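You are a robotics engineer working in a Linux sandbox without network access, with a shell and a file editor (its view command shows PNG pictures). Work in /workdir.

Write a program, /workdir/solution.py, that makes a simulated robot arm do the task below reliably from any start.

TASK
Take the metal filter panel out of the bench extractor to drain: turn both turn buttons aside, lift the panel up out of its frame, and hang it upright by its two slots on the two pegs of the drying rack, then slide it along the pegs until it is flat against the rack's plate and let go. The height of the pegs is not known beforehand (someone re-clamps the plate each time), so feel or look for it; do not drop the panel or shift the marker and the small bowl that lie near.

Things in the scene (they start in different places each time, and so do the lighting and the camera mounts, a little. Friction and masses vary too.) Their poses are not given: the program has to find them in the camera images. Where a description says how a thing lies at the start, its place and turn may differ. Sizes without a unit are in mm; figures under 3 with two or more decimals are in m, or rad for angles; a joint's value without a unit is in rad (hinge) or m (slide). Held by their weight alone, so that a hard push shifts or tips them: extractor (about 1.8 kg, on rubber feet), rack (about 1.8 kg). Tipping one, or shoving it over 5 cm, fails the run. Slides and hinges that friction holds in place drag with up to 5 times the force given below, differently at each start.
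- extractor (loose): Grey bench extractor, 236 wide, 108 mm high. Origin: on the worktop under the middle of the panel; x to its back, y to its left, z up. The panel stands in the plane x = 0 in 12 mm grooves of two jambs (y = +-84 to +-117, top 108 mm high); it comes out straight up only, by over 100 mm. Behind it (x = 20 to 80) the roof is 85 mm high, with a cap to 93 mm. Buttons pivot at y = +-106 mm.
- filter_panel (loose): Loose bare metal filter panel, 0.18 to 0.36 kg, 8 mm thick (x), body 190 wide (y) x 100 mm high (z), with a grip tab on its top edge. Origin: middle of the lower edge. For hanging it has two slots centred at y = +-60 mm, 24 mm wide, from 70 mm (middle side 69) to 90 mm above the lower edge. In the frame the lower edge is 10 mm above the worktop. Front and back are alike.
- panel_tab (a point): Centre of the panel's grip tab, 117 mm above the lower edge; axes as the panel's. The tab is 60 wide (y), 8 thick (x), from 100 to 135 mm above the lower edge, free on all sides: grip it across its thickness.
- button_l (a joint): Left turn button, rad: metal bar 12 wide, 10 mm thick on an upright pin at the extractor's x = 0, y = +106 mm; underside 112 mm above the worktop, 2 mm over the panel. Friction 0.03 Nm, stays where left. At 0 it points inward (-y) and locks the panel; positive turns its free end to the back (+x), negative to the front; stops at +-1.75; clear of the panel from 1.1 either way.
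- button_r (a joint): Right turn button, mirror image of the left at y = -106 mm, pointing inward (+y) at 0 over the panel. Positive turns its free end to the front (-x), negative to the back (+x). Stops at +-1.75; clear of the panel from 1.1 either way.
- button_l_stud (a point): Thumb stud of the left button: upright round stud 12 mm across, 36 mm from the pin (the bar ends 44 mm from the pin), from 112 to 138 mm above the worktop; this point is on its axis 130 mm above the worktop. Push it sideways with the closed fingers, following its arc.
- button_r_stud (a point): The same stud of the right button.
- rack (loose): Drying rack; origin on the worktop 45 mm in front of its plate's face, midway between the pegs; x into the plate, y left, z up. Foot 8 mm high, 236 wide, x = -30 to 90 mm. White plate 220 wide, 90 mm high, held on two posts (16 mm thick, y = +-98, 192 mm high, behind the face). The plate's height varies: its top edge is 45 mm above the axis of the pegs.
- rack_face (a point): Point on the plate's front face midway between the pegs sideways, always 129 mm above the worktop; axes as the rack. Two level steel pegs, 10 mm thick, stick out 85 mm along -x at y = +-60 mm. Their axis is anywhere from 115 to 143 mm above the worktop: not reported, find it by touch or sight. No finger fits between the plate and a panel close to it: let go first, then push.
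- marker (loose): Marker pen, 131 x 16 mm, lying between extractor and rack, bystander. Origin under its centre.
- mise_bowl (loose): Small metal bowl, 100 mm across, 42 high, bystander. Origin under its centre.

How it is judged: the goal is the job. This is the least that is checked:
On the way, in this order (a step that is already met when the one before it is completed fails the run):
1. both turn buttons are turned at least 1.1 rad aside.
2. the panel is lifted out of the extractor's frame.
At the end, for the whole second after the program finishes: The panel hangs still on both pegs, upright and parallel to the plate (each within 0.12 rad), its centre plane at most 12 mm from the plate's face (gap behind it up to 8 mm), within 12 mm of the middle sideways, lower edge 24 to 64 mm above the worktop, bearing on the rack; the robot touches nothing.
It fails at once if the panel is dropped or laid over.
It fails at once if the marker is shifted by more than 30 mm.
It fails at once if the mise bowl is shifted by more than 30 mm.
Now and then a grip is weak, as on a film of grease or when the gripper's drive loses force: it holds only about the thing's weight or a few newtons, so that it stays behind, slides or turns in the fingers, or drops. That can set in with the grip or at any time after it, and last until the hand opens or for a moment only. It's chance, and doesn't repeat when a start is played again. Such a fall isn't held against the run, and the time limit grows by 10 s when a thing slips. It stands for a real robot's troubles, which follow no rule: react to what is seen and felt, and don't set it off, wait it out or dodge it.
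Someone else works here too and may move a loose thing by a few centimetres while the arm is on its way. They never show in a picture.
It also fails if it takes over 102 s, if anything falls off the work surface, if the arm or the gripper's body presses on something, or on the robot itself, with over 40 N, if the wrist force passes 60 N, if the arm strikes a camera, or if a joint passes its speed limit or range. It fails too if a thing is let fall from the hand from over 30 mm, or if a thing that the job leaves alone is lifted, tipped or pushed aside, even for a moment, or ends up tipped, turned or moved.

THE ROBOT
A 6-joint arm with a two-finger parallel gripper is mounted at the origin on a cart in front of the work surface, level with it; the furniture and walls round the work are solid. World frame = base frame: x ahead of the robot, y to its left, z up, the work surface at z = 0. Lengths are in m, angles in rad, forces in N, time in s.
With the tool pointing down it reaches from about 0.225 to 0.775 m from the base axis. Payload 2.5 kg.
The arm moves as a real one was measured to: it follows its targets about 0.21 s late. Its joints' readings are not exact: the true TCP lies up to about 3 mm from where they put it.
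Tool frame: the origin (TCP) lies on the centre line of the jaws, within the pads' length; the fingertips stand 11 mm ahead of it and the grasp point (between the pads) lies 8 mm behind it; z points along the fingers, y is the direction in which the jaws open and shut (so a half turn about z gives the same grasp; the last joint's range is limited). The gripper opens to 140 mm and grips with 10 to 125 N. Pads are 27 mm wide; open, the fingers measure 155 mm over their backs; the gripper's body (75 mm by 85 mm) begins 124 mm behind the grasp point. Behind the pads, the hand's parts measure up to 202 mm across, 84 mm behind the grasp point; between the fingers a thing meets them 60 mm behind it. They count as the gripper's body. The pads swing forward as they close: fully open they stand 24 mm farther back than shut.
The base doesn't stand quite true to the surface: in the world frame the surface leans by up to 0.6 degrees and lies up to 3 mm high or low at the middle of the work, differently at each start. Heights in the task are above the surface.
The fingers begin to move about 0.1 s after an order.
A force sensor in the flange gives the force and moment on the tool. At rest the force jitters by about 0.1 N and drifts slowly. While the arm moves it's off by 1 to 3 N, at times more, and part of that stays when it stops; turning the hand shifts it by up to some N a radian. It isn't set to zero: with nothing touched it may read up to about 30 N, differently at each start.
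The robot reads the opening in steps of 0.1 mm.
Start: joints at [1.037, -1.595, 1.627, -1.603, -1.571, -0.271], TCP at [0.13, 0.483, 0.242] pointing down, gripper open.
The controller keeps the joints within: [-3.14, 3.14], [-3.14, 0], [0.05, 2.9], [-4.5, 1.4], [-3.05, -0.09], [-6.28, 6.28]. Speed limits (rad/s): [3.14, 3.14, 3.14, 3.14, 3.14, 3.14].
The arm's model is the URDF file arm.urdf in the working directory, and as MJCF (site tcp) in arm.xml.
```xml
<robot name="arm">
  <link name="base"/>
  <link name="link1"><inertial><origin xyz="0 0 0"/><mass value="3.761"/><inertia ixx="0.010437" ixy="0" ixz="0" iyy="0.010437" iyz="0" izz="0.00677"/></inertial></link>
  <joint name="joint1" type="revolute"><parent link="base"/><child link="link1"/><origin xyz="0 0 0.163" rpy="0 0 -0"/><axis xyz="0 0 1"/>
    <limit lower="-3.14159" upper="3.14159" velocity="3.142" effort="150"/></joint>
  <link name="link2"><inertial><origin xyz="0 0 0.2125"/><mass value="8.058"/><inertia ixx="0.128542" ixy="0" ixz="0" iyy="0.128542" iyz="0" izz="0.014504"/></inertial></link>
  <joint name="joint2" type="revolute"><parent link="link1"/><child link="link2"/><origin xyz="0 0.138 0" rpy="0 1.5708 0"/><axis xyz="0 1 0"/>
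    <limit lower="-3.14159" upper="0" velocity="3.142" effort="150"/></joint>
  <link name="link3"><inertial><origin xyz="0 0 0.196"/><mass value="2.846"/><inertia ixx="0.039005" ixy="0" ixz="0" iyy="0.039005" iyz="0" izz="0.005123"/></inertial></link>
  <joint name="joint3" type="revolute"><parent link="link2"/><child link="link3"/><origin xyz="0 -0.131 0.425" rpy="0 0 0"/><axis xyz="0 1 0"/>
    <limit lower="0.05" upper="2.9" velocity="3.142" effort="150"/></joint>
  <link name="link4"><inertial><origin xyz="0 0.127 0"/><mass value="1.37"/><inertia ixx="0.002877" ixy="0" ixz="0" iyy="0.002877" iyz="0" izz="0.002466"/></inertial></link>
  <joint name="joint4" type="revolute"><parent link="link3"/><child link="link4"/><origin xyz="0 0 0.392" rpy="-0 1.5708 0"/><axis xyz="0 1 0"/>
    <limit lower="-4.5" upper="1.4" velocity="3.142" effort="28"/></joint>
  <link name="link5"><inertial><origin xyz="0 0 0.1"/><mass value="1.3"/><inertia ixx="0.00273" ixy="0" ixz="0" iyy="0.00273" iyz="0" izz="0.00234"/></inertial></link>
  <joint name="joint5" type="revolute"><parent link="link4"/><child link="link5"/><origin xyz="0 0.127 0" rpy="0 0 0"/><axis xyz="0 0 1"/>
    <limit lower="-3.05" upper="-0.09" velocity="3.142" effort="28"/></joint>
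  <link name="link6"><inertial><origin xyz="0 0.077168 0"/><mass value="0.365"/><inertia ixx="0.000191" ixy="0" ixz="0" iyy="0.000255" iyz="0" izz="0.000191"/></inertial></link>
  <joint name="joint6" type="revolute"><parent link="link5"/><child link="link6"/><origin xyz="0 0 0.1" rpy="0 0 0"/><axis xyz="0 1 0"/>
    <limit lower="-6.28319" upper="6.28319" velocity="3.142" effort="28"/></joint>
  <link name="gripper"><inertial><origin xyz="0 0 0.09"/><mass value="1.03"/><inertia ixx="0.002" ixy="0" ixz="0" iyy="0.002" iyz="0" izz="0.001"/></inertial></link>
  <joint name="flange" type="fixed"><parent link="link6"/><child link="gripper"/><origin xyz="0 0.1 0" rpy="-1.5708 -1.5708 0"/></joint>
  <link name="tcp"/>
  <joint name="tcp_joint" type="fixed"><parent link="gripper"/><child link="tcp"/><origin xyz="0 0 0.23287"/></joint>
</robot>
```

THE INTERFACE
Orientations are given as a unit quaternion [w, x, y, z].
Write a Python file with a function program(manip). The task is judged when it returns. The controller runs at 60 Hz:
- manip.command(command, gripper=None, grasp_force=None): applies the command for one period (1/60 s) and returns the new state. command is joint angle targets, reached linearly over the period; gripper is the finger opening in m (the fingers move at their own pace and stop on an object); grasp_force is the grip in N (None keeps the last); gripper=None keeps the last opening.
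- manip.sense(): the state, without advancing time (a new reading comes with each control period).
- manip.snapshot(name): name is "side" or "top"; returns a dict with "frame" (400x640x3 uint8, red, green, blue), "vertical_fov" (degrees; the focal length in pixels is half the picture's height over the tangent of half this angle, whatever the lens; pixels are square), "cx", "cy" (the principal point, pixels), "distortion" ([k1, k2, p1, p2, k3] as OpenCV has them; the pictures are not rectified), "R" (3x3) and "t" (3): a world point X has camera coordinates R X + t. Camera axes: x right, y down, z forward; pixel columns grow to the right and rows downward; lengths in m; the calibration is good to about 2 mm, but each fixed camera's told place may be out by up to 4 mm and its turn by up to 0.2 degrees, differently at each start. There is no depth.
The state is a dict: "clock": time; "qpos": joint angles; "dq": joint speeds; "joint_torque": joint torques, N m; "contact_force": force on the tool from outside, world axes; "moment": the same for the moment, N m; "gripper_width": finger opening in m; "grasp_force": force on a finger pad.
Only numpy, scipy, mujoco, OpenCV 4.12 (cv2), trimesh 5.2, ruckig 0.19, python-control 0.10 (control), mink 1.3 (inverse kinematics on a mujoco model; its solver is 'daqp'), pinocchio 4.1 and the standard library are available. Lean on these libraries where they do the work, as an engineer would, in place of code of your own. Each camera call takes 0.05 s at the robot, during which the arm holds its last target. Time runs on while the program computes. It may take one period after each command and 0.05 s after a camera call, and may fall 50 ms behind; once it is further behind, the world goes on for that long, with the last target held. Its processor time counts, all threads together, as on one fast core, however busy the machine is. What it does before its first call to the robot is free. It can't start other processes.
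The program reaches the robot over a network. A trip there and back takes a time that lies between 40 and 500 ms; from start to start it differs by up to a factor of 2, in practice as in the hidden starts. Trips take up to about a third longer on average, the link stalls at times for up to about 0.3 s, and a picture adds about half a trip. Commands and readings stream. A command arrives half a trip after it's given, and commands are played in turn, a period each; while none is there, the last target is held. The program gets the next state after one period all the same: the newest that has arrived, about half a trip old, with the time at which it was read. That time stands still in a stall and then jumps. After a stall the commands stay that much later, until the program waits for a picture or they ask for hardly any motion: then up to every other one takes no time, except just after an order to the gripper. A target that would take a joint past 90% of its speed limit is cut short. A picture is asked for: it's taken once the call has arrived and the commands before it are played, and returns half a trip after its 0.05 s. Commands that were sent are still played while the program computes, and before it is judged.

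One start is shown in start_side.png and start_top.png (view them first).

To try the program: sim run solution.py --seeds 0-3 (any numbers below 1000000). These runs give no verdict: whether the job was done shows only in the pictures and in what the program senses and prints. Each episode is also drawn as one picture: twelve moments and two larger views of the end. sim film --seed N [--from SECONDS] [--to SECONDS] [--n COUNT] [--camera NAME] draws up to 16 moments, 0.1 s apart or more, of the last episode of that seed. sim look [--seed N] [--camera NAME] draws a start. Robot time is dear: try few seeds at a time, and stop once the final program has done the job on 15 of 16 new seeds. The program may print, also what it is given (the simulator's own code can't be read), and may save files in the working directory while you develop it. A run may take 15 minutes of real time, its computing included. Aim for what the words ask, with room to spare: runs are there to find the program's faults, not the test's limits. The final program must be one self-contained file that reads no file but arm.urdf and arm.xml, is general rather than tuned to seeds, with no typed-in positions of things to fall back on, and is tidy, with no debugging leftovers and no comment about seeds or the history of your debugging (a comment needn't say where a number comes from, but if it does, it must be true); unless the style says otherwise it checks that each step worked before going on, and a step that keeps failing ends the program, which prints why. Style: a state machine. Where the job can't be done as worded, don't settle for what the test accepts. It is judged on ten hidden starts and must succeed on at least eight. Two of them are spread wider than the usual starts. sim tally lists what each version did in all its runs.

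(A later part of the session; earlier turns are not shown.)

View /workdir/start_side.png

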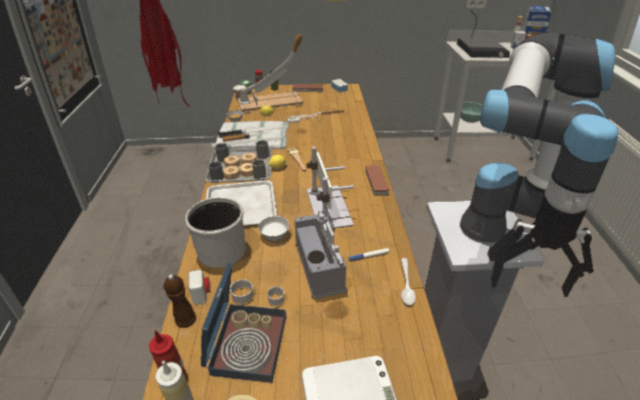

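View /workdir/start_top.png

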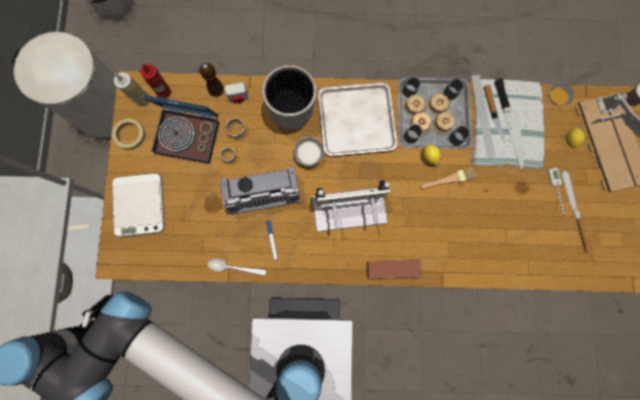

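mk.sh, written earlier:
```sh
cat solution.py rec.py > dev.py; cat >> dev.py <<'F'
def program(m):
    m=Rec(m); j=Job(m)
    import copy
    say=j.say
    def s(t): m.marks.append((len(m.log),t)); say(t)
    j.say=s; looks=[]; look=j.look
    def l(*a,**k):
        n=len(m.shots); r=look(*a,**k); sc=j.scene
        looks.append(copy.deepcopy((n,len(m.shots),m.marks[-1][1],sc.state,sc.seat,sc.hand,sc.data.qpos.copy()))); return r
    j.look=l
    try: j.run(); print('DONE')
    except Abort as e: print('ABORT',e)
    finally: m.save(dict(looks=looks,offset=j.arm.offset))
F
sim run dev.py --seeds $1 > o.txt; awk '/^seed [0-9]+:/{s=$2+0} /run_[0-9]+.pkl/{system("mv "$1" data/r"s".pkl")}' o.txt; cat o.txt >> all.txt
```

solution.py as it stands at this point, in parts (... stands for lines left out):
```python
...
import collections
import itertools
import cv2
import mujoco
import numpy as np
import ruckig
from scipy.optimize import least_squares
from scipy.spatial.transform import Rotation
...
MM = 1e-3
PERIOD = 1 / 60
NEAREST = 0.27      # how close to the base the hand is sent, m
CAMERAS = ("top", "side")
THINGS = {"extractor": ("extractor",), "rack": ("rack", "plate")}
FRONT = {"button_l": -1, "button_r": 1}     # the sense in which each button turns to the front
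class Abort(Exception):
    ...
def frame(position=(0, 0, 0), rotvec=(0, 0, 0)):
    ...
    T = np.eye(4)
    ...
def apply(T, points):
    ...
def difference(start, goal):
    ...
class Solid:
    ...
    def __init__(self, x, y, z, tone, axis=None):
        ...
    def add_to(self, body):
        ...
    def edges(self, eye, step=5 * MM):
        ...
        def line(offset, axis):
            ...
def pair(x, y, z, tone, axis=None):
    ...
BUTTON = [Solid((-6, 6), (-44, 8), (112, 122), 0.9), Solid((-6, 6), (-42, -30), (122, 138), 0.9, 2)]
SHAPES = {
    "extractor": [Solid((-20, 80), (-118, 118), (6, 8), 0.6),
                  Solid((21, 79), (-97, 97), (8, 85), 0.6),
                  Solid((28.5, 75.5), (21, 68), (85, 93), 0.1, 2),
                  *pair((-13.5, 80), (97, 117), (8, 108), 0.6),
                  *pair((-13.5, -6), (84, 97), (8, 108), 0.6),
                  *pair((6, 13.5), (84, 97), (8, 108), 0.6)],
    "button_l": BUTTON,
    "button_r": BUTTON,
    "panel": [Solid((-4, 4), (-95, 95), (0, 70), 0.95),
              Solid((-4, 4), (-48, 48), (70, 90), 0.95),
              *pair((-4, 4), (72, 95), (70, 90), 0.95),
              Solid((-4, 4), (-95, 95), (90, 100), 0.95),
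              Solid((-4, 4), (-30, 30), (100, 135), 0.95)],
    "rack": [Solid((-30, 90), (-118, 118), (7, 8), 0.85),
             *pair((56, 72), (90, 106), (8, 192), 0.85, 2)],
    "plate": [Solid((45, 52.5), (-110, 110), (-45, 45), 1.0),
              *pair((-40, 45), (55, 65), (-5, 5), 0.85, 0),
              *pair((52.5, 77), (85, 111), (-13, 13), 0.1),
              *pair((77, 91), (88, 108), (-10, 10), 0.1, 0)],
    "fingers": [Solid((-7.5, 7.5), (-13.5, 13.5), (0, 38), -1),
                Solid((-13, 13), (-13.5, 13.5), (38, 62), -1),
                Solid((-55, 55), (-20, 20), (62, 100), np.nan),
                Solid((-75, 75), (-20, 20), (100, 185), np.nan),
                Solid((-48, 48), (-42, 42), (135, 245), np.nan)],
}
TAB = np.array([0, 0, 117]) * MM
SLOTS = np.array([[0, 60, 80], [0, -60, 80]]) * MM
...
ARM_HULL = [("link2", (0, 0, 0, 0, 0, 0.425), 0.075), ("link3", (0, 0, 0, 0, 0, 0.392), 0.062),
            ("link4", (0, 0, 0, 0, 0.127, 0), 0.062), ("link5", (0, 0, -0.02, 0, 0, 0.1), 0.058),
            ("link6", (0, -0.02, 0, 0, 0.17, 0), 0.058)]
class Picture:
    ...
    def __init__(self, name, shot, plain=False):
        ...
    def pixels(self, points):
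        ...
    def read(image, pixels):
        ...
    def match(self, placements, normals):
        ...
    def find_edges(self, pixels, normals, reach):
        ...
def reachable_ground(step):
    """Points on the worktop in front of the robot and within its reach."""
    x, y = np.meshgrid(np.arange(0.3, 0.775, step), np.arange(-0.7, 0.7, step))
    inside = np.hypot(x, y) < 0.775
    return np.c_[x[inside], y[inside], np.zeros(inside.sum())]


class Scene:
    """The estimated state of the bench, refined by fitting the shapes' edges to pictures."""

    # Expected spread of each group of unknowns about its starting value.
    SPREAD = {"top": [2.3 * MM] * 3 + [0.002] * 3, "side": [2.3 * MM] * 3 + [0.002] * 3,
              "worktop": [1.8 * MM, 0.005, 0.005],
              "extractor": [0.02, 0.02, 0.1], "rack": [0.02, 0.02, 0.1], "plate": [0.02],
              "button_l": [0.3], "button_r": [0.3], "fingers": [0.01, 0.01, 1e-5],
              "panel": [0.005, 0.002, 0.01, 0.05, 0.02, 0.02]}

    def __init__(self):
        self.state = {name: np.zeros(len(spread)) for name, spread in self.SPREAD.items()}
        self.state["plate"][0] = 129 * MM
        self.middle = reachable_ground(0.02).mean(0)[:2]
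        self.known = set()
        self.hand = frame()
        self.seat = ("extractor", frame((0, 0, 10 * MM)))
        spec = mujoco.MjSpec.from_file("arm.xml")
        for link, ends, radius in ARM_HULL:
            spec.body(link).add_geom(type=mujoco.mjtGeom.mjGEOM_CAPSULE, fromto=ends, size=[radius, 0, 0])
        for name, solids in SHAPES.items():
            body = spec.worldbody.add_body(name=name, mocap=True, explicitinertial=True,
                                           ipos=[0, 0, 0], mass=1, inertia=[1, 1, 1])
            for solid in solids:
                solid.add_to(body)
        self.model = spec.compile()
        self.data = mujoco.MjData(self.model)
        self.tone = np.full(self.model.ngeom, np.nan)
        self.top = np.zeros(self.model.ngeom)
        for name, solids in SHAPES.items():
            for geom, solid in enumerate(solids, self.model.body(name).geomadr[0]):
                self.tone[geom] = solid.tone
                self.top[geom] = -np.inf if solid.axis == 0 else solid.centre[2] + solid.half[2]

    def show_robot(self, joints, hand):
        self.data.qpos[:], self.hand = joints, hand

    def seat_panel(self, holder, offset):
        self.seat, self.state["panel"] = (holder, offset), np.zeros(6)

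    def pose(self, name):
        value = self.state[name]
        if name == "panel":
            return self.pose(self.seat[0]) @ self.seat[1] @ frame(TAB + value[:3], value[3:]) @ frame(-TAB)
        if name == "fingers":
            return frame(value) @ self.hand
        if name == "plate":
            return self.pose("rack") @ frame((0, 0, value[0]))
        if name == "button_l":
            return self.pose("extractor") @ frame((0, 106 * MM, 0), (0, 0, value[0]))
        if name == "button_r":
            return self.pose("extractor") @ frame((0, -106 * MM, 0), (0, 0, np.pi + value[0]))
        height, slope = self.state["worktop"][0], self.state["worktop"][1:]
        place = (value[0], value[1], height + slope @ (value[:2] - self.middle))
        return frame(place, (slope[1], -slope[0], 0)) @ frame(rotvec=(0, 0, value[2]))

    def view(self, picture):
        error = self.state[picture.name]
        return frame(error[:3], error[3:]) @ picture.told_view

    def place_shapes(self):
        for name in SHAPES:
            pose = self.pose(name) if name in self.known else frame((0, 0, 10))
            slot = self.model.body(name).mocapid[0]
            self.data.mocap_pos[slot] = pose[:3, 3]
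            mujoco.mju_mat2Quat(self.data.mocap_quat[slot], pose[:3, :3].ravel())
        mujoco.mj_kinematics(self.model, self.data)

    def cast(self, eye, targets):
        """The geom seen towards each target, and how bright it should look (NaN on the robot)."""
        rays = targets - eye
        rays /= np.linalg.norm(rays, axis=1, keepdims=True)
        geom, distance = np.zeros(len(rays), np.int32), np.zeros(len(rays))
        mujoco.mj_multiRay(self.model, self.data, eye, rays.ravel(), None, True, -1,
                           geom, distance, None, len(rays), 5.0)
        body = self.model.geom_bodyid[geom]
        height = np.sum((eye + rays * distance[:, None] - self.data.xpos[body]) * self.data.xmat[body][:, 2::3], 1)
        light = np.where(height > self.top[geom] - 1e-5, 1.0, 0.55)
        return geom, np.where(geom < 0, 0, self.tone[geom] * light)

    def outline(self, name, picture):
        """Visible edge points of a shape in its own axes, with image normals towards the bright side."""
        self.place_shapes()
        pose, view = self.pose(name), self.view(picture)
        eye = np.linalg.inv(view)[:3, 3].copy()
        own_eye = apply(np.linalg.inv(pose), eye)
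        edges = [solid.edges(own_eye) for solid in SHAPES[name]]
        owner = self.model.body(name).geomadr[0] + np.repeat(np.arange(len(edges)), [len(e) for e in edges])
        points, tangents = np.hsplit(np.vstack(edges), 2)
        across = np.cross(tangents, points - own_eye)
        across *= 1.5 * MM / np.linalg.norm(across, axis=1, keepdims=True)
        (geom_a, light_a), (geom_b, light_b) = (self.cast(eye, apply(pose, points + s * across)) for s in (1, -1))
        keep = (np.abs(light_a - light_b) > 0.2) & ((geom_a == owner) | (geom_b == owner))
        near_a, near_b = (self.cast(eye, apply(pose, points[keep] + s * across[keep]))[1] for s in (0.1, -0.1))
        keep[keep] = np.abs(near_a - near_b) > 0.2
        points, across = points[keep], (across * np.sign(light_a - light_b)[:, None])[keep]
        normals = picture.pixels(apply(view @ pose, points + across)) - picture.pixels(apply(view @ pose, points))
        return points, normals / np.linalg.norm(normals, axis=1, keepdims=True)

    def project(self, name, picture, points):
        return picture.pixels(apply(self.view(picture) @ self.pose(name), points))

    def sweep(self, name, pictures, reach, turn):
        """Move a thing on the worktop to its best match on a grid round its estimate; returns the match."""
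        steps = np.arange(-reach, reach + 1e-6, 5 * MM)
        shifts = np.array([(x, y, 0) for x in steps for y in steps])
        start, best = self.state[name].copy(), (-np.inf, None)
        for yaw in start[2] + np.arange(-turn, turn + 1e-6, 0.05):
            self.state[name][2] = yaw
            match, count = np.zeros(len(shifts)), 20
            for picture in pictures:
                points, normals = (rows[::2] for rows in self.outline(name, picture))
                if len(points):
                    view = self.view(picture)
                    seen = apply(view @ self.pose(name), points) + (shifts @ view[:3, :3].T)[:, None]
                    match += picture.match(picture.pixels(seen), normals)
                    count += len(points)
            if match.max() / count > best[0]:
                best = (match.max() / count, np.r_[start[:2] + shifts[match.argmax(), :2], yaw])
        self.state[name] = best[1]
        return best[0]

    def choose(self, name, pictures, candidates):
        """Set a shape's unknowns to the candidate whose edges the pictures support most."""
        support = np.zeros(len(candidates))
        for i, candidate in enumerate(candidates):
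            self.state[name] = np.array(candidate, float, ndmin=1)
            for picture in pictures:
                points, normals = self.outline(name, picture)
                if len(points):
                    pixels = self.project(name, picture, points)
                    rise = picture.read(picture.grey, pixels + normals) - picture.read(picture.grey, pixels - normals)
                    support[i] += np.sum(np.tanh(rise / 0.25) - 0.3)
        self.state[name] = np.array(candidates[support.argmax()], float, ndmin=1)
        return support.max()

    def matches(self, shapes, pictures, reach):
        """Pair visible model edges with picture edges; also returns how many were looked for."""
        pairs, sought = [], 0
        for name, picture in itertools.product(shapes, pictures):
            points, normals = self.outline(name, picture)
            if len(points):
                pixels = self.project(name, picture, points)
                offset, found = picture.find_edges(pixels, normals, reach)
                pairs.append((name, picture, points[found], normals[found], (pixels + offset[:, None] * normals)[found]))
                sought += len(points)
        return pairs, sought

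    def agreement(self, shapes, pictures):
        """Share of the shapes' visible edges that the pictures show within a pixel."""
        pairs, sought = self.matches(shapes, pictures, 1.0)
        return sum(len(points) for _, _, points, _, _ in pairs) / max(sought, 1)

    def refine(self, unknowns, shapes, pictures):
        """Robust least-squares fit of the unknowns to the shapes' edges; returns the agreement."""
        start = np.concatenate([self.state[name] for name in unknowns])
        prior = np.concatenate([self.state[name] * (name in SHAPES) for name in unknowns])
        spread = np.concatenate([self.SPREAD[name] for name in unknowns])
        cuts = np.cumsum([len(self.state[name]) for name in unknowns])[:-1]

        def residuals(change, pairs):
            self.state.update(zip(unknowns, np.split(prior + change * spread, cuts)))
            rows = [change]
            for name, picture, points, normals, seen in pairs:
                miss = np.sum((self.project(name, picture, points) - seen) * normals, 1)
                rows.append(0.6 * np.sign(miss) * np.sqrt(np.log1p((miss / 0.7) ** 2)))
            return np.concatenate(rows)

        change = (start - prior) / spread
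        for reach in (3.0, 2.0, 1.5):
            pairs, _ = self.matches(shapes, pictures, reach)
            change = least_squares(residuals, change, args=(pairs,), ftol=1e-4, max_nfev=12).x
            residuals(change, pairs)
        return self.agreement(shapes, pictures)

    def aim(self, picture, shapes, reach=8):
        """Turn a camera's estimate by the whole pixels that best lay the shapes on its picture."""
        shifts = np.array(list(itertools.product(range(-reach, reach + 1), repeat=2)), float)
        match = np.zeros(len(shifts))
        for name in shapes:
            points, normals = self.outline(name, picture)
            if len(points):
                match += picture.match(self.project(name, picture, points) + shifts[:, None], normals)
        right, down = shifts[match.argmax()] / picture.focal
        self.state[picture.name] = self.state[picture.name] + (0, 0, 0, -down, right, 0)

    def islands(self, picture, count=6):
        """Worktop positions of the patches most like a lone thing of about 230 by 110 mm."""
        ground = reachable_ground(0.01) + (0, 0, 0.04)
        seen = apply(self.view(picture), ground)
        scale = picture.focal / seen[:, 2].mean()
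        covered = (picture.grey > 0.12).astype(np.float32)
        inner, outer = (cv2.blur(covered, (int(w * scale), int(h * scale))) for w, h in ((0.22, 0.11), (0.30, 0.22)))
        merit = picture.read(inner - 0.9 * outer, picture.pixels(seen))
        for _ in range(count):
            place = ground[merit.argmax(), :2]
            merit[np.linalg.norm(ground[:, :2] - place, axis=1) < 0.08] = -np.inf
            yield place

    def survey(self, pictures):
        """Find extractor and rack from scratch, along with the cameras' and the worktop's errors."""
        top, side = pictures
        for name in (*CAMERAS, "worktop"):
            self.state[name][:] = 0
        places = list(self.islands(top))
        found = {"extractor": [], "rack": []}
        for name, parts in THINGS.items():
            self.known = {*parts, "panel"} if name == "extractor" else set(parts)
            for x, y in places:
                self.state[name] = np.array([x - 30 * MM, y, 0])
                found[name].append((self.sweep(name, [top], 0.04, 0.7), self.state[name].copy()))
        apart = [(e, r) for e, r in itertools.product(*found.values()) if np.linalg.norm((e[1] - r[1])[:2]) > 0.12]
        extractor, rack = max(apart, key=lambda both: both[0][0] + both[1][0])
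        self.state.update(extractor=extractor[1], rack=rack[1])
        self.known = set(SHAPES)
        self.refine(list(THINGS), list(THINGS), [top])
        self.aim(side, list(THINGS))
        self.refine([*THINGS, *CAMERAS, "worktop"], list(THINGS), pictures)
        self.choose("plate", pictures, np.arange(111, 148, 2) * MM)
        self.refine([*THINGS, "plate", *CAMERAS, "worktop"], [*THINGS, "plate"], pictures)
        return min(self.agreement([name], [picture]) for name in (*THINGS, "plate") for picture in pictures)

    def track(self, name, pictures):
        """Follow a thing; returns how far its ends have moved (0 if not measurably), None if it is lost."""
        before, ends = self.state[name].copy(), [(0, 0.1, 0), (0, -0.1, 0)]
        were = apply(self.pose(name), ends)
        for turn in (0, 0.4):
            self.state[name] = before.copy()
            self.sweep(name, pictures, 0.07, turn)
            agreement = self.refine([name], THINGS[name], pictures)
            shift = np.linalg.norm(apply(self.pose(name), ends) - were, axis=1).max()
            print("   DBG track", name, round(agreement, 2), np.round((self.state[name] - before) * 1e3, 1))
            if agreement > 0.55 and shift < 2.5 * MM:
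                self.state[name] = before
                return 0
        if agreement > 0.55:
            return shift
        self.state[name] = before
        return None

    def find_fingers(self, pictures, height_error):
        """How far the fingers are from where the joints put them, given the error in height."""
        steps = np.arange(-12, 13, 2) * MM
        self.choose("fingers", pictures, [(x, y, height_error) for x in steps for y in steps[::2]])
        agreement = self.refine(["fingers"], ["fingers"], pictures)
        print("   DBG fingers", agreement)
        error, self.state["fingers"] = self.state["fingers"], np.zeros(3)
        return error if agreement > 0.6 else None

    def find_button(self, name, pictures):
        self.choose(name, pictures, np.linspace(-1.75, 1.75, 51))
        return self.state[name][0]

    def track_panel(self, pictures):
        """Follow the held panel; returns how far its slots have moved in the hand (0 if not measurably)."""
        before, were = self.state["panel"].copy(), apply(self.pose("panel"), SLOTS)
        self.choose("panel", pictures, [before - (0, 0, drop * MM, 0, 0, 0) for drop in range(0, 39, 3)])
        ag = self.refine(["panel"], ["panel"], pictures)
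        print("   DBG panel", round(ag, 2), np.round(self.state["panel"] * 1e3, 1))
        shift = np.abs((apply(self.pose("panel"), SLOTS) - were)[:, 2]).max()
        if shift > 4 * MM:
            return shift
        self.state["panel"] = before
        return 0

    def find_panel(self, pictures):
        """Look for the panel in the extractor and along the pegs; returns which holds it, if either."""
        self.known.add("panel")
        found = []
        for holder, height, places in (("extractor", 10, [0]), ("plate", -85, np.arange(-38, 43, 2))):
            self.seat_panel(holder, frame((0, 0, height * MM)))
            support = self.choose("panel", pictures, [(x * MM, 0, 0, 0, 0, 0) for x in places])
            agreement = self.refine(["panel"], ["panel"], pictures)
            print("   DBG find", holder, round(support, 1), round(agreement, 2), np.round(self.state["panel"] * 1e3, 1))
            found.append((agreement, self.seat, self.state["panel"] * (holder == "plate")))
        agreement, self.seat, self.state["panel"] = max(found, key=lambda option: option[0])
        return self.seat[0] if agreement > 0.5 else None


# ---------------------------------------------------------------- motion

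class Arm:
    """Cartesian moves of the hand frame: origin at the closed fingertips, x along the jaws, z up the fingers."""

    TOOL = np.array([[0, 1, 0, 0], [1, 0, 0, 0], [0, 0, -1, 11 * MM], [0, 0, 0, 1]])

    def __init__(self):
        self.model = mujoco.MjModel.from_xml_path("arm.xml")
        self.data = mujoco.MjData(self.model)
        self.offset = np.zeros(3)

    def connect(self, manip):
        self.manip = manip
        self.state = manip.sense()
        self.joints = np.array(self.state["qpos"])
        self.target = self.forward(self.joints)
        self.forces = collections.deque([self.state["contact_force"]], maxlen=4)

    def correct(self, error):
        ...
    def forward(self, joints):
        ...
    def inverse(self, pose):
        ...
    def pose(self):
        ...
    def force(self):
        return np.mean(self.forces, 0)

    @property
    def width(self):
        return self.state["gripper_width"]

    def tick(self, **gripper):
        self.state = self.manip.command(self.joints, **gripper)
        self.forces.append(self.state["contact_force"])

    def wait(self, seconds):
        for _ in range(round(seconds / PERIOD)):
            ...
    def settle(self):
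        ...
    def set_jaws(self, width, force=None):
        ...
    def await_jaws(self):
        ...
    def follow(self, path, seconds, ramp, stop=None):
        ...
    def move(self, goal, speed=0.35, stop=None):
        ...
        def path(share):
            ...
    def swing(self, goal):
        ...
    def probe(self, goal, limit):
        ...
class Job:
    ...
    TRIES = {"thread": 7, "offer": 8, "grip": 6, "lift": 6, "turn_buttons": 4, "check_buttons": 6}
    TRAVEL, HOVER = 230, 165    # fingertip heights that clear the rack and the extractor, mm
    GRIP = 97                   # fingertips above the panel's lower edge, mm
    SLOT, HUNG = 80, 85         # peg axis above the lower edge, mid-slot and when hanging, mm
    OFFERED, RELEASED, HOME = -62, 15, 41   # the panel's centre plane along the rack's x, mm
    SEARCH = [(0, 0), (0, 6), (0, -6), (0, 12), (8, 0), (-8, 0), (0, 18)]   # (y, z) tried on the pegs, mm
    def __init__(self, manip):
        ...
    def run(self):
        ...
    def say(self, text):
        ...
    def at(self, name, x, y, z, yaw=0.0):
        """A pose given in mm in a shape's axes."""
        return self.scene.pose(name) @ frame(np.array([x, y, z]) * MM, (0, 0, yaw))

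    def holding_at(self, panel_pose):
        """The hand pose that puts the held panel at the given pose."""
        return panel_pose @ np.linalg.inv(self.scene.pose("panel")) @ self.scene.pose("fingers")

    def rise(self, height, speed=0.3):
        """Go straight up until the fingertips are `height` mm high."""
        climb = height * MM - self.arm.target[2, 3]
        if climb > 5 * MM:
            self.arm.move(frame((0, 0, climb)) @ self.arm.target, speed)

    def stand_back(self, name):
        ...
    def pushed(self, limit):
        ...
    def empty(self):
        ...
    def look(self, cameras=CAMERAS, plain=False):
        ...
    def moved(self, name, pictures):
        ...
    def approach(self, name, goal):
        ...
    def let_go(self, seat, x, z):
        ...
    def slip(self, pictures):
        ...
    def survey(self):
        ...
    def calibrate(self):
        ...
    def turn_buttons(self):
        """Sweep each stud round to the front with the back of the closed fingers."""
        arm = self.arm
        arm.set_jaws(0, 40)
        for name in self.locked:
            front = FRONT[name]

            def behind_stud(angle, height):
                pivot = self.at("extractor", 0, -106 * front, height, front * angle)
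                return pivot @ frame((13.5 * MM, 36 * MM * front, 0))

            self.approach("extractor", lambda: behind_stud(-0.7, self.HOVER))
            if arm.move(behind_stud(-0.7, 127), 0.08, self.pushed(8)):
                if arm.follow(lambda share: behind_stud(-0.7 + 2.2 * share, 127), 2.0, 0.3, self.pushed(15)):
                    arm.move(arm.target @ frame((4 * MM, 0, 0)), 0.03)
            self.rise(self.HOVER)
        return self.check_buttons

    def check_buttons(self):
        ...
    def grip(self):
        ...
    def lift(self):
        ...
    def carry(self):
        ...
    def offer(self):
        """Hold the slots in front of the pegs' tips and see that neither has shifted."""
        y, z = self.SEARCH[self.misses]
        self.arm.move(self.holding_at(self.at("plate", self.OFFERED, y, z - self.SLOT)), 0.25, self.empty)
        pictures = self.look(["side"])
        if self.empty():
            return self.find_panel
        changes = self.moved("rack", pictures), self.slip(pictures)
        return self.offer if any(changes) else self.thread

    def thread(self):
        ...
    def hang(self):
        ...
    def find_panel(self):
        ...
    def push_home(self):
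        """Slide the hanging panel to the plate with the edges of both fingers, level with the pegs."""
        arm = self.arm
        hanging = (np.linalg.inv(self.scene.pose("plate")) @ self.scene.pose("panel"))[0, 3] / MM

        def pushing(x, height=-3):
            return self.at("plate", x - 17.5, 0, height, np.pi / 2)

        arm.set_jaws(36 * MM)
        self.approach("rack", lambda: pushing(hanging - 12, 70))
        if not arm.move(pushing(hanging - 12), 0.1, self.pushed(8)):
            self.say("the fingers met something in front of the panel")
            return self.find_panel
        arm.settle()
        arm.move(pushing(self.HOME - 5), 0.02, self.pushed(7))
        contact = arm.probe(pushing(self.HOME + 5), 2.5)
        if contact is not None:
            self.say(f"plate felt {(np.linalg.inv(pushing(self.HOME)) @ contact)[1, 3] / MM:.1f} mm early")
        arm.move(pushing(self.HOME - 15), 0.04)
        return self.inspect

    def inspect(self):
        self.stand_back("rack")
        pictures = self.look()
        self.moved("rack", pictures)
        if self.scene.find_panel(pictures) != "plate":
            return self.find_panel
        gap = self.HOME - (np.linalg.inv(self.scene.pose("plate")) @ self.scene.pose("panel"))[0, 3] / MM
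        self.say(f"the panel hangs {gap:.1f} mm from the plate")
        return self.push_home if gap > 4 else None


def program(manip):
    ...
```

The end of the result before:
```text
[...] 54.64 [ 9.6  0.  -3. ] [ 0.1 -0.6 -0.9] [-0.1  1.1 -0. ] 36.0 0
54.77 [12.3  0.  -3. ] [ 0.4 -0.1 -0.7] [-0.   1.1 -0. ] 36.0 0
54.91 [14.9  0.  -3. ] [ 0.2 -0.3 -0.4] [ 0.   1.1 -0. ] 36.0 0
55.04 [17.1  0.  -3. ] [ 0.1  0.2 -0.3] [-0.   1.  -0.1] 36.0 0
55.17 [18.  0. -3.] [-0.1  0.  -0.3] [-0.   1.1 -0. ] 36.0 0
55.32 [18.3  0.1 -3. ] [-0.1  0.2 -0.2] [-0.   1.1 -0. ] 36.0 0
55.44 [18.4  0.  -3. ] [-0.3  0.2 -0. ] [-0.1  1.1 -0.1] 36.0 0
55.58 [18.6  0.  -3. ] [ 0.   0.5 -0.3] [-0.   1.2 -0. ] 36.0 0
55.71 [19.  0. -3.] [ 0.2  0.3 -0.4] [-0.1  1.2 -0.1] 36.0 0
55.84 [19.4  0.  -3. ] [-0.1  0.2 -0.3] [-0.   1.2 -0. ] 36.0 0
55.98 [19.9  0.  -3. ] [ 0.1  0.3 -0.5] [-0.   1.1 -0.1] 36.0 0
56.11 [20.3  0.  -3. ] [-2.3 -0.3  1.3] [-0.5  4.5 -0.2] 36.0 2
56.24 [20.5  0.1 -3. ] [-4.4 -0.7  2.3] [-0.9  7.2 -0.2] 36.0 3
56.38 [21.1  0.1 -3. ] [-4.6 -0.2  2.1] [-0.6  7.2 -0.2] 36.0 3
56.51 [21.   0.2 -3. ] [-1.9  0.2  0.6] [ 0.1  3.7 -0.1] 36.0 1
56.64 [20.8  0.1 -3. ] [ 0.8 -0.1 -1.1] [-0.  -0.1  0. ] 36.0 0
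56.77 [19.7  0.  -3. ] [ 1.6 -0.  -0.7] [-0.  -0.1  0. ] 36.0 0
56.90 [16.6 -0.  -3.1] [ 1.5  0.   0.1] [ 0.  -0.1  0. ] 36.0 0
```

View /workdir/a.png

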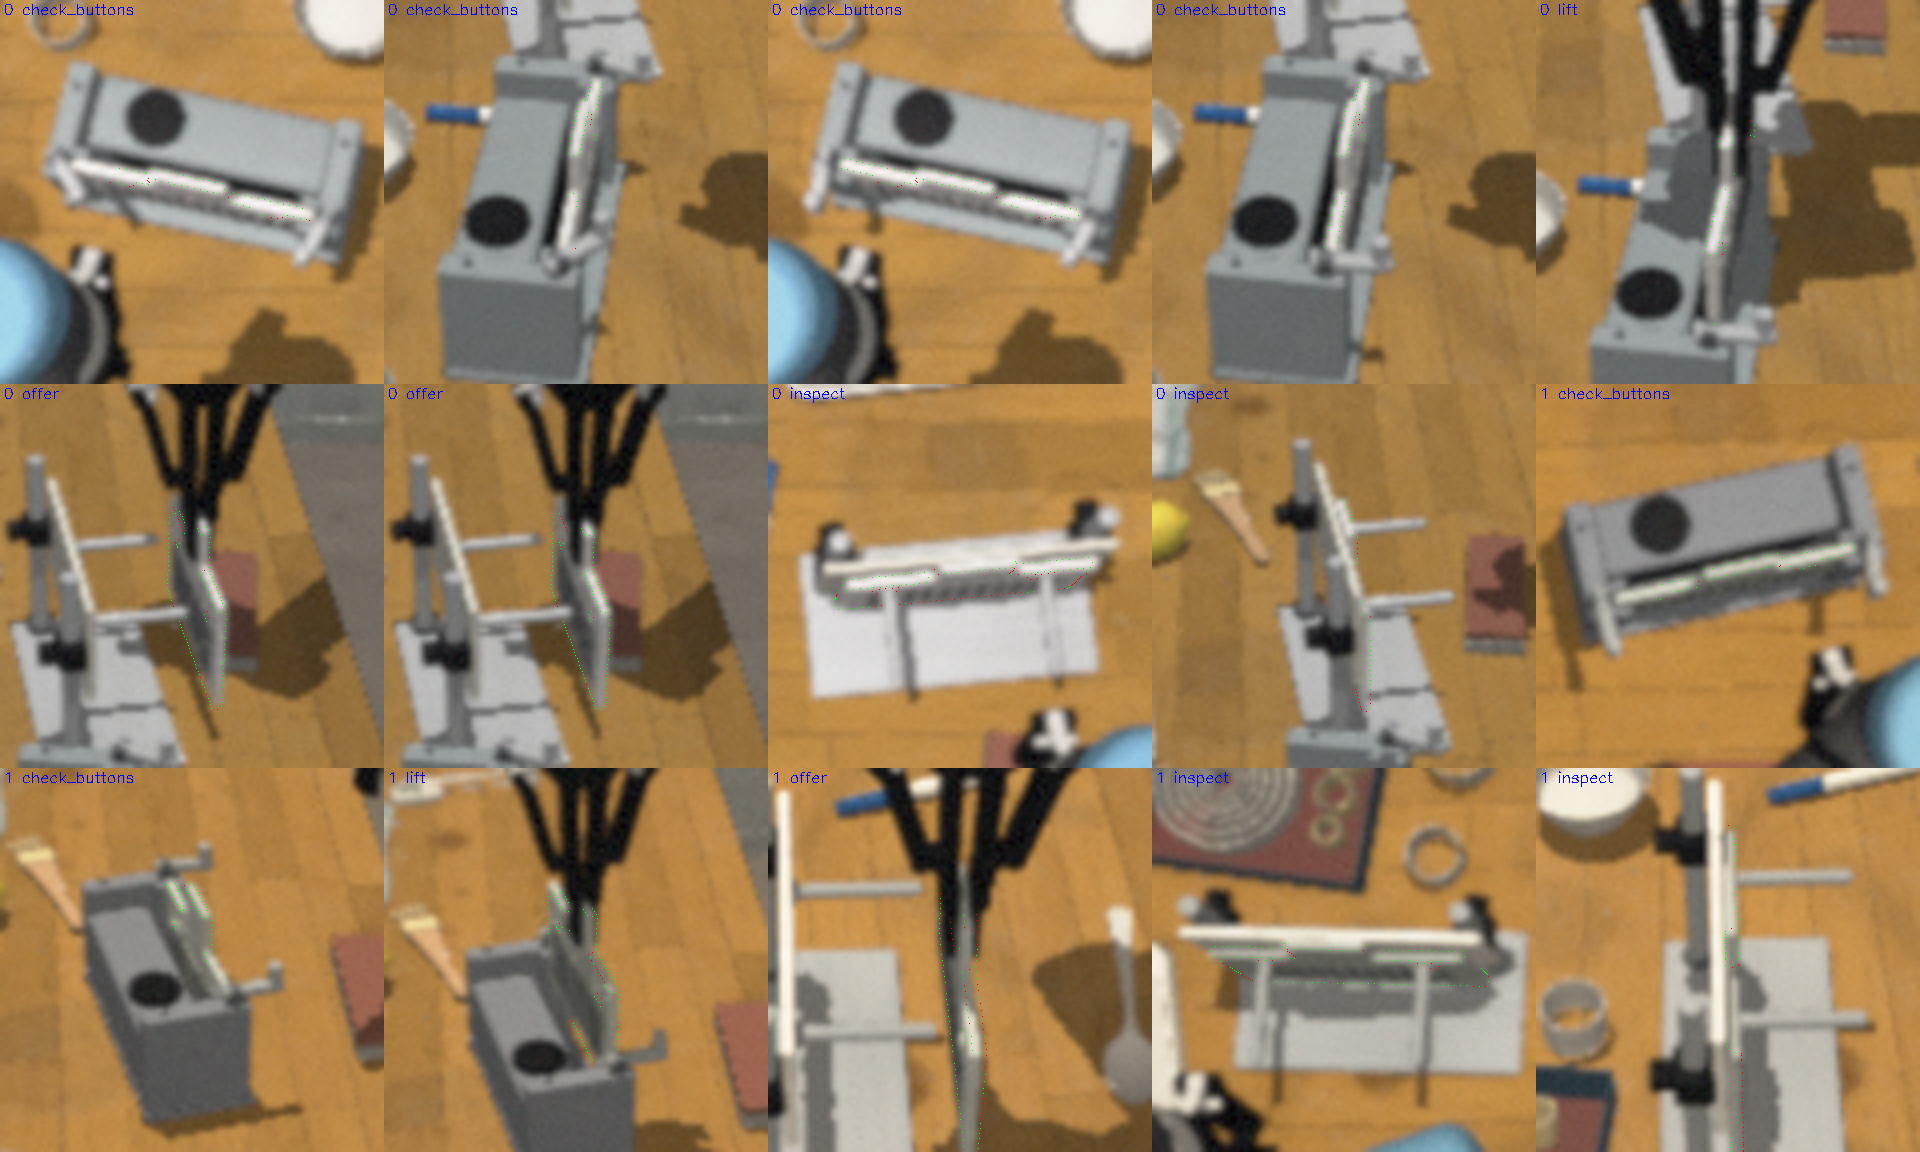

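```bash
cd /workdir; cat > ed.py <<'E'
s=open('solution.py').read()
def rep(o,n):
    global s
    assert o in s,o
    s=s.replace(o,n)
def span(a,b,n):
    global s
    i=s.index(a); j=s.index(b,i); s=s[:i]+n+s[j:]
def save(): open('solution.py','w').write(s)
E
python3 - <<'E'
from ed import *
rep('''collections.deque([self.state["contact_force"]], maxlen=4)''','''collections.deque([self.tip_force()], maxlen=3)''')
rep('''self.forces.append(self.state["contact_force"])''','''self.forces.append(self.tip_force())''')
rep('''    def tick(self''','''    def tip_force(self):
        """Force on the downward fingertips; sideways it is taken from the moment, which drifts less."""
        moment = self.state["moment"]
        return np.array([-moment[1] / self.LEVER, moment[0] / self.LEVER, self.state["contact_force"][2]])

    def tick(self''')
rep('''[0, 0, 0, 1]])
''','''[0, 0, 0, 1]])
    LEVER = 0.244   # flange to fingertips
''')
rep("def refine(self, unknowns, shapes, pictures):","def refine(self, unknowns, shapes, pictures, spread=None):")
rep("np.concatenate([self.SPREAD[name] for name in unknowns])","np.concatenate([spread or self.SPREAD[name] for name in unknowns])")
rep('''    def find_button(''','''    def find_hand_drift(self, pictures):
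        """How far the hand is from where it should be, going by the panel it holds."""
        self.refine(["fingers"], ["panel"], pictures, [3 * MM, 1.5 * MM, 0.7 * MM])
        error, self.state["fingers"] = self.state["fingers"], np.zeros(3)
        print("   DBG drift", np.round(error * 1e3, 1))
        return error

    def find_button(''')
rep("if shift > 4 * MM:","if shift > 6 * MM:")
rep('''        return self.offer if any(changes) else self.thread
''','''        if any(changes):
            return self.offer
        self.arm.correct(self.scene.find_hand_drift(pictures))
        return self.thread
''')
rep('''(np.linalg.inv(self.scene.pose("plate")) @ self.scene.pose("panel"))[0, 3] / MM''','self.along_pegs()')
rep('''    def rise(self''','''    def along_pegs(self):
        """Where the panel's slots are along the rack's x, in mm."""
        return (np.linalg.inv(self.scene.pose("plate")) @ self.at("panel", 0, 0, self.HUNG))[0, 3] / MM

    def rise(self''')
rep("2.0, 0.3, self.pushed(15))","2.0, 0.3, self.pushed(12))")
rep("self.HOME + 5), 2.5)","self.HOME + 5), 1.8)")
save()
E
sh mk.sh 2-7; grep -v -e 'DBG track' -e pkl -e printed o.txt; grep 'DBG track' o.txt | sort -k4 -n | head -8
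```

```text
seed 2: ran (65.59 s, 4.38 s of it while the program computed)
  peaks (forces smoothed over 0.04 s; joint_speed as a share of its limit): {'wrist_N': 17.07, 'joint_speed': 0.59}; upsets: ['rack was moved 19 mm at 39.1 s']
      0.0 s  survey
      0.0 s  pegs seen 136 mm above the worktop
      0.0 s  calibrate
       DBG fingers 1.0
     12.7 s  hand corrected by [ 3.8 -5.1 -2.7] mm
     12.7 s  turn_buttons
     24.5 s  check_buttons
     27.2 s  buttons at -1.61 and 1.40 rad
     27.2 s  grip
     32.1 s  lift
       DBG panel 1.0 [ 0.1 -0.1  1.2 -3.5 -8.4 -1.5]
     35.4 s  carry
     37.5 s  offer
     39.6 s  the rack has moved by 19 mm
       DBG panel 1.0 [  0.7  -0.1   2.8 -14.4 -20.7  29. ]
     39.6 s  offer
       DBG panel 1.0 [  0.9  -0.2   5.1 -18.2 -23.4  35.5]
     41.1 s  the panel has slid 6 mm in the fingers
     41.1 s  offer
       DBG panel 0.77 [  0.5  -0.4   4.5 -12.2 -30.4  39. ]
       DBG drift [-0.4  0.  -0. ]
     42.3 s  thread
     45.3 s  hang
     47.2 s  pegs felt after 2.4 mm
     49.1 s  find_panel
       DBG find extractor -34.8 0.36 [-2.7  0.2  6.5 -9.5 -3.2 21.6]
       DBG find plate 105.7 0.82 [ 13.3  -1.2  -1.7   3.4  29.9 -20.5]
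     50.6 s  push_home
     59.8 s  plate felt 0.2 mm early
     60.3 s  inspect
       DBG find extractor -33.8 0.33 [-2.5  0.3  6.6 -8.3 -5.7 17.5]
       DBG find plate 104.1 0.8 [42.3 -1.  -2.8  9.2 39.3  6.1]
     63.2 s  the panel hangs -0.1 mm from the plate
    DONE
seed 3: ran (63.51 s, 4.32 s of it while the program computed)
  peaks (forces smoothed over 0.04 s; joint_speed as a share of its limit): {'wrist_N': 16.03, 'joint_speed': 0.56}; upsets: ['rack was moved 25 mm at 3.8 s']
      0.0 s  survey
      0.0 s  pegs seen 145 mm above the worktop
      0.0 s  calibrate
       DBG fingers 1.0
     14.3 s  hand corrected by [-0.1 -9.1  0.8] mm
     14.3 s  turn_buttons
     25.4 s  check_buttons
     28.1 s  the rack has moved by 25 mm
     28.1 s  buttons at -1.61 and 1.54 rad
     28.1 s  grip
     33.2 s  lift
       DBG panel 0.93 [ 1.7 -0.1  1.4  6.5  1.5  2.7]
     36.4 s  carry
     38.5 s  offer
       DBG panel 0.75 [ 1.2  0.1 -2.5 -7.6  2.4  8.7]
       DBG drift [ 0.9  0.4 -0.1]
     40.3 s  thread
     43.2 s  hang
     45.7 s  pegs felt after 5.5 mm
     47.5 s  find_panel
       DBG find extractor -51.1 0.31 [ -2.4  -0.1   1.6  -3.9   1.6 -10.3]
       DBG find plate 107.9 0.9 [ 14.9   0.4  -0.3 -47.8   8.   -0.1]
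     48.9 s  push_home
     57.8 s  plate felt 0.3 mm early
     58.4 s  inspect
       DBG find extractor -51.6 0.32 [ -2.5   0.4   2.8 -12.3   3.4 -13.2]
       DBG find plate 86.8 0.89 [ 42.    0.3  -2.1 -26.2  14.8  -4.1]
     61.2 s  the panel hangs -0.5 mm from the plate
    DONE
seed 4: ran (60.71 s, 3.98 s of it while the program computed)
  peaks (forces smoothed over 0.04 s; joint_speed as a share of its limit): {'wrist_N': 14.6, 'joint_speed': 0.63}
      0.0 s  survey
      0.0 s  pegs seen 128 mm above the worktop
      0.0 s  calibrate
       DBG fingers 0.9736842105263158
     11.4 s  hand corrected by [ 0.3 -5.9 -5.3] mm
     11.4 s  turn_buttons
     23.0 s  check_buttons
     25.6 s  buttons at -1.40 and 1.40 rad
     25.6 s  grip
     30.2 s  lift
       DBG panel 1.0 [-0.6 -0.1  0.8 -4.6 -4.1 -0.2]
     33.3 s  carry
     35.2 s  offer
       DBG panel 1.0 [ -0.4  -0.1   1.8 -12.  -14.8  24.3]
       DBG drift [-1.1 -0.3  0.1]
     37.1 s  thread
     40.0 s  hang
     42.9 s  pegs felt after 7.7 mm
     44.8 s  find_panel
       DBG find extractor -25.4 0.28 [  1.2  -0.3   4.   -3.   -2.5 -19.1]
       DBG find plate 100.0 0.85 [14.5 -0.7 -2.1 -7.3 -2.5  1.2]
     46.2 s  push_home
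     55.1 s  plate felt -0.6 mm early
     55.7 s  inspect
       DBG find extractor -26.6 0.29 [  1.3  -0.2   3.8  -3.1  -2.1 -19. ]
       DBG find plate 119.1 0.83 [42.  -0.9 -2.9 -1.6  5.4 -2. ]
     58.5 s  the panel hangs -0.9 mm from the plate
    DONE
seed 5: ran (62.89 s, 4.0 s of it while the program computed)
  peaks (forces smoothed over 0.04 s; joint_speed as a share of its limit): {'wrist_N': 17.61, 'joint_speed': 0.57}
      0.0 s  survey
      0.0 s  pegs seen 142 mm above the worktop
      0.0 s  calibrate
       DBG fingers 1.0
     13.4 s  hand corrected by [-1.6 -9.5 -2.1] mm
     13.4 s  turn_buttons
     25.1 s  check_buttons
     27.7 s  buttons at -1.75 and 1.47 rad
     27.7 s  grip
     32.4 s  lift
       DBG panel 1.0 [ 1.3 -0.   1.4 -2.8  5.8  6.4]
     35.6 s  carry
     37.7 s  offer
       DBG panel 1.0 [  1.4  -0.   -2.6 -12.1   3.7  -1.4]
       DBG drift [ 1.4  0.4 -0.1]
     39.5 s  thread
     42.4 s  hang
     45.2 s  pegs felt after 7.2 mm
     47.1 s  find_panel
       DBG find extractor -42.5 0.52 [ -6.4   0.    8.4  43.4   9.  -20.3]
       DBG find plate 114.5 0.81 [15.8  1.4 -3.8  1.4 14.7 -3.1]
     48.5 s  push_home
     57.2 s  plate felt 0.4 mm early
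     57.8 s  inspect
       DBG find extractor -42.5 0.45 [-6.2 -0.1 11.1 13.   7.  -9.2]
       DBG find plate 101.7 0.74 [42.3  1.8 -3.7 16.6 24.8  0.5]
     60.6 s  the panel hangs -0.5 mm from the plate
    DONE
seed 6: ran (62.02 s, 3.94 s of it while the program computed)
  peaks (forces smoothed over 0.04 s; joint_speed as a share of its limit): {'wrist_N': 17.85, 'joint_speed': 0.66}
      0.0 s  survey
      0.0 s  pegs seen 139 mm above the worktop
      0.0 s  calibrate
       DBG fingers 1.0
     12.0 s  hand corrected by [ 1.7 -5.1 -4.4] mm
     12.0 s  turn_buttons
     23.7 s  check_buttons
     26.4 s  buttons at -1.54 and 1.54 rad
     26.4 s  grip
     31.1 s  lift
       DBG panel 0.92 [ 1.5 -0.3  2.2 -2.8 -5.1  5.5]
     34.2 s  carry
     36.2 s  offer
       DBG panel 1.0 [-0.6 -0.2  3.2 -5.4  1.9 -8.3]
       DBG drift [-0.1 -0.4  0.1]
     38.0 s  thread
     40.9 s  hang
     44.3 s  pegs felt after 8.5 mm
     46.3 s  find_panel
       DBG find extractor -47.9 0.38 [ 2.4 -0.1  6.8 -3.4 -6.5 11.9]
       DBG find plate 99.6 0.76 [ 15.3  -1.    1.2 -26.8  11.7  -3.1]
     47.8 s  push_home
     56.4 s  plate felt 0.5 mm early
     57.0 s  inspect
       DBG find extractor -46.7 0.37 [ 2.4  0.2  7.8  2.  -8.3 11.5]
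       DBG find plate 110.0 0.85 [41.3 -2.4 -1.  -4.2 -0.6  4. ]
     59.8 s  the panel hangs -0.4 mm from the plate
    DONE
seed 7: ran (62.28 s, 3.87 s of it while the program computed)
  peaks (forces smoothed over 0.04 s; joint_speed as a share of its limit): {'wrist_N': 35.07, 'joint_speed': 0.62}
      0.0 s  survey
      0.0 s  pegs seen 133 mm above the worktop
      0.0 s  calibrate
       DBG fingers 1.0
     13.0 s  hand corrected by [ 0.4 -7.9 -3.5] mm
     13.0 s  turn_buttons
     24.6 s  check_buttons
     27.2 s  buttons at -1.33 and 1.54 rad
     27.2 s  grip
     31.9 s  lift
       DBG panel 1.0 [ 0.8 -0.1  0.7 -3.   1.8  3.9]
     35.1 s  carry
     37.0 s  offer
       DBG panel 0.9 [ 1.7 -0.4 -2.7  6.4  6.9  4.1]
       DBG drift [ 1.9  0.7 -0.2]
     38.8 s  thread
     41.7 s  hang
     44.6 s  pegs felt after 6.5 mm
     46.8 s  find_panel
       DBG find extractor -44.1 0.23 [  1.9  -0.3   2.2 -12.4 -14.8   0.3]
       DBG find plate 119.9 0.9 [15.8  0.4 -1.7  0.7  8.6  0.9]
     48.2 s  push_home
     56.6 s  plate felt 1.2 mm early
     57.1 s  inspect
       DBG find extractor -43.9 0.39 [-6.5 -0.1 18.  -2.2  6.8  9.6]
       DBG find plate 93.8 0.9 [41.3  0.6 -2.9  9.1 11.3 -5.3]
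     60.0 s  the panel hangs 0.0 mm from the plate
    DONE
seed 2 drawn, picture: /workdir/pics/film_23_2.png
seed 3 drawn, picture: /workdir/pics/film_23_3.png
seed 4 drawn, picture: /workdir/pics/film_23_4.png
seed 5 drawn, picture: /workdir/pics/film_23_5.png
seed 6 drawn, picture: /workdir/pics/film_23_6.png
seed 7 drawn, picture: /workdir/pics/film_23_7.png
6 run
       DBG track extractor 0.78 [-0.1 -0.4 -1.4]
       DBG track extractor 0.79 [-0.2 -0.6 -0.5]
       DBG track rack 0.81 [ 0.5 -0.2 -1. ]
       DBG track rack 0.82 [0.9 0.1 0.6]
       DBG track extractor 0.83 [ 0. -0.  1.]
       DBG track extractor 0.83 [-0.  -0.4  0.4]
       DBG track extractor 0.83 [-0.2  1.7  0.1]
       DBG track rack 0.83 [ 0.6 -0.1  0.4]
```

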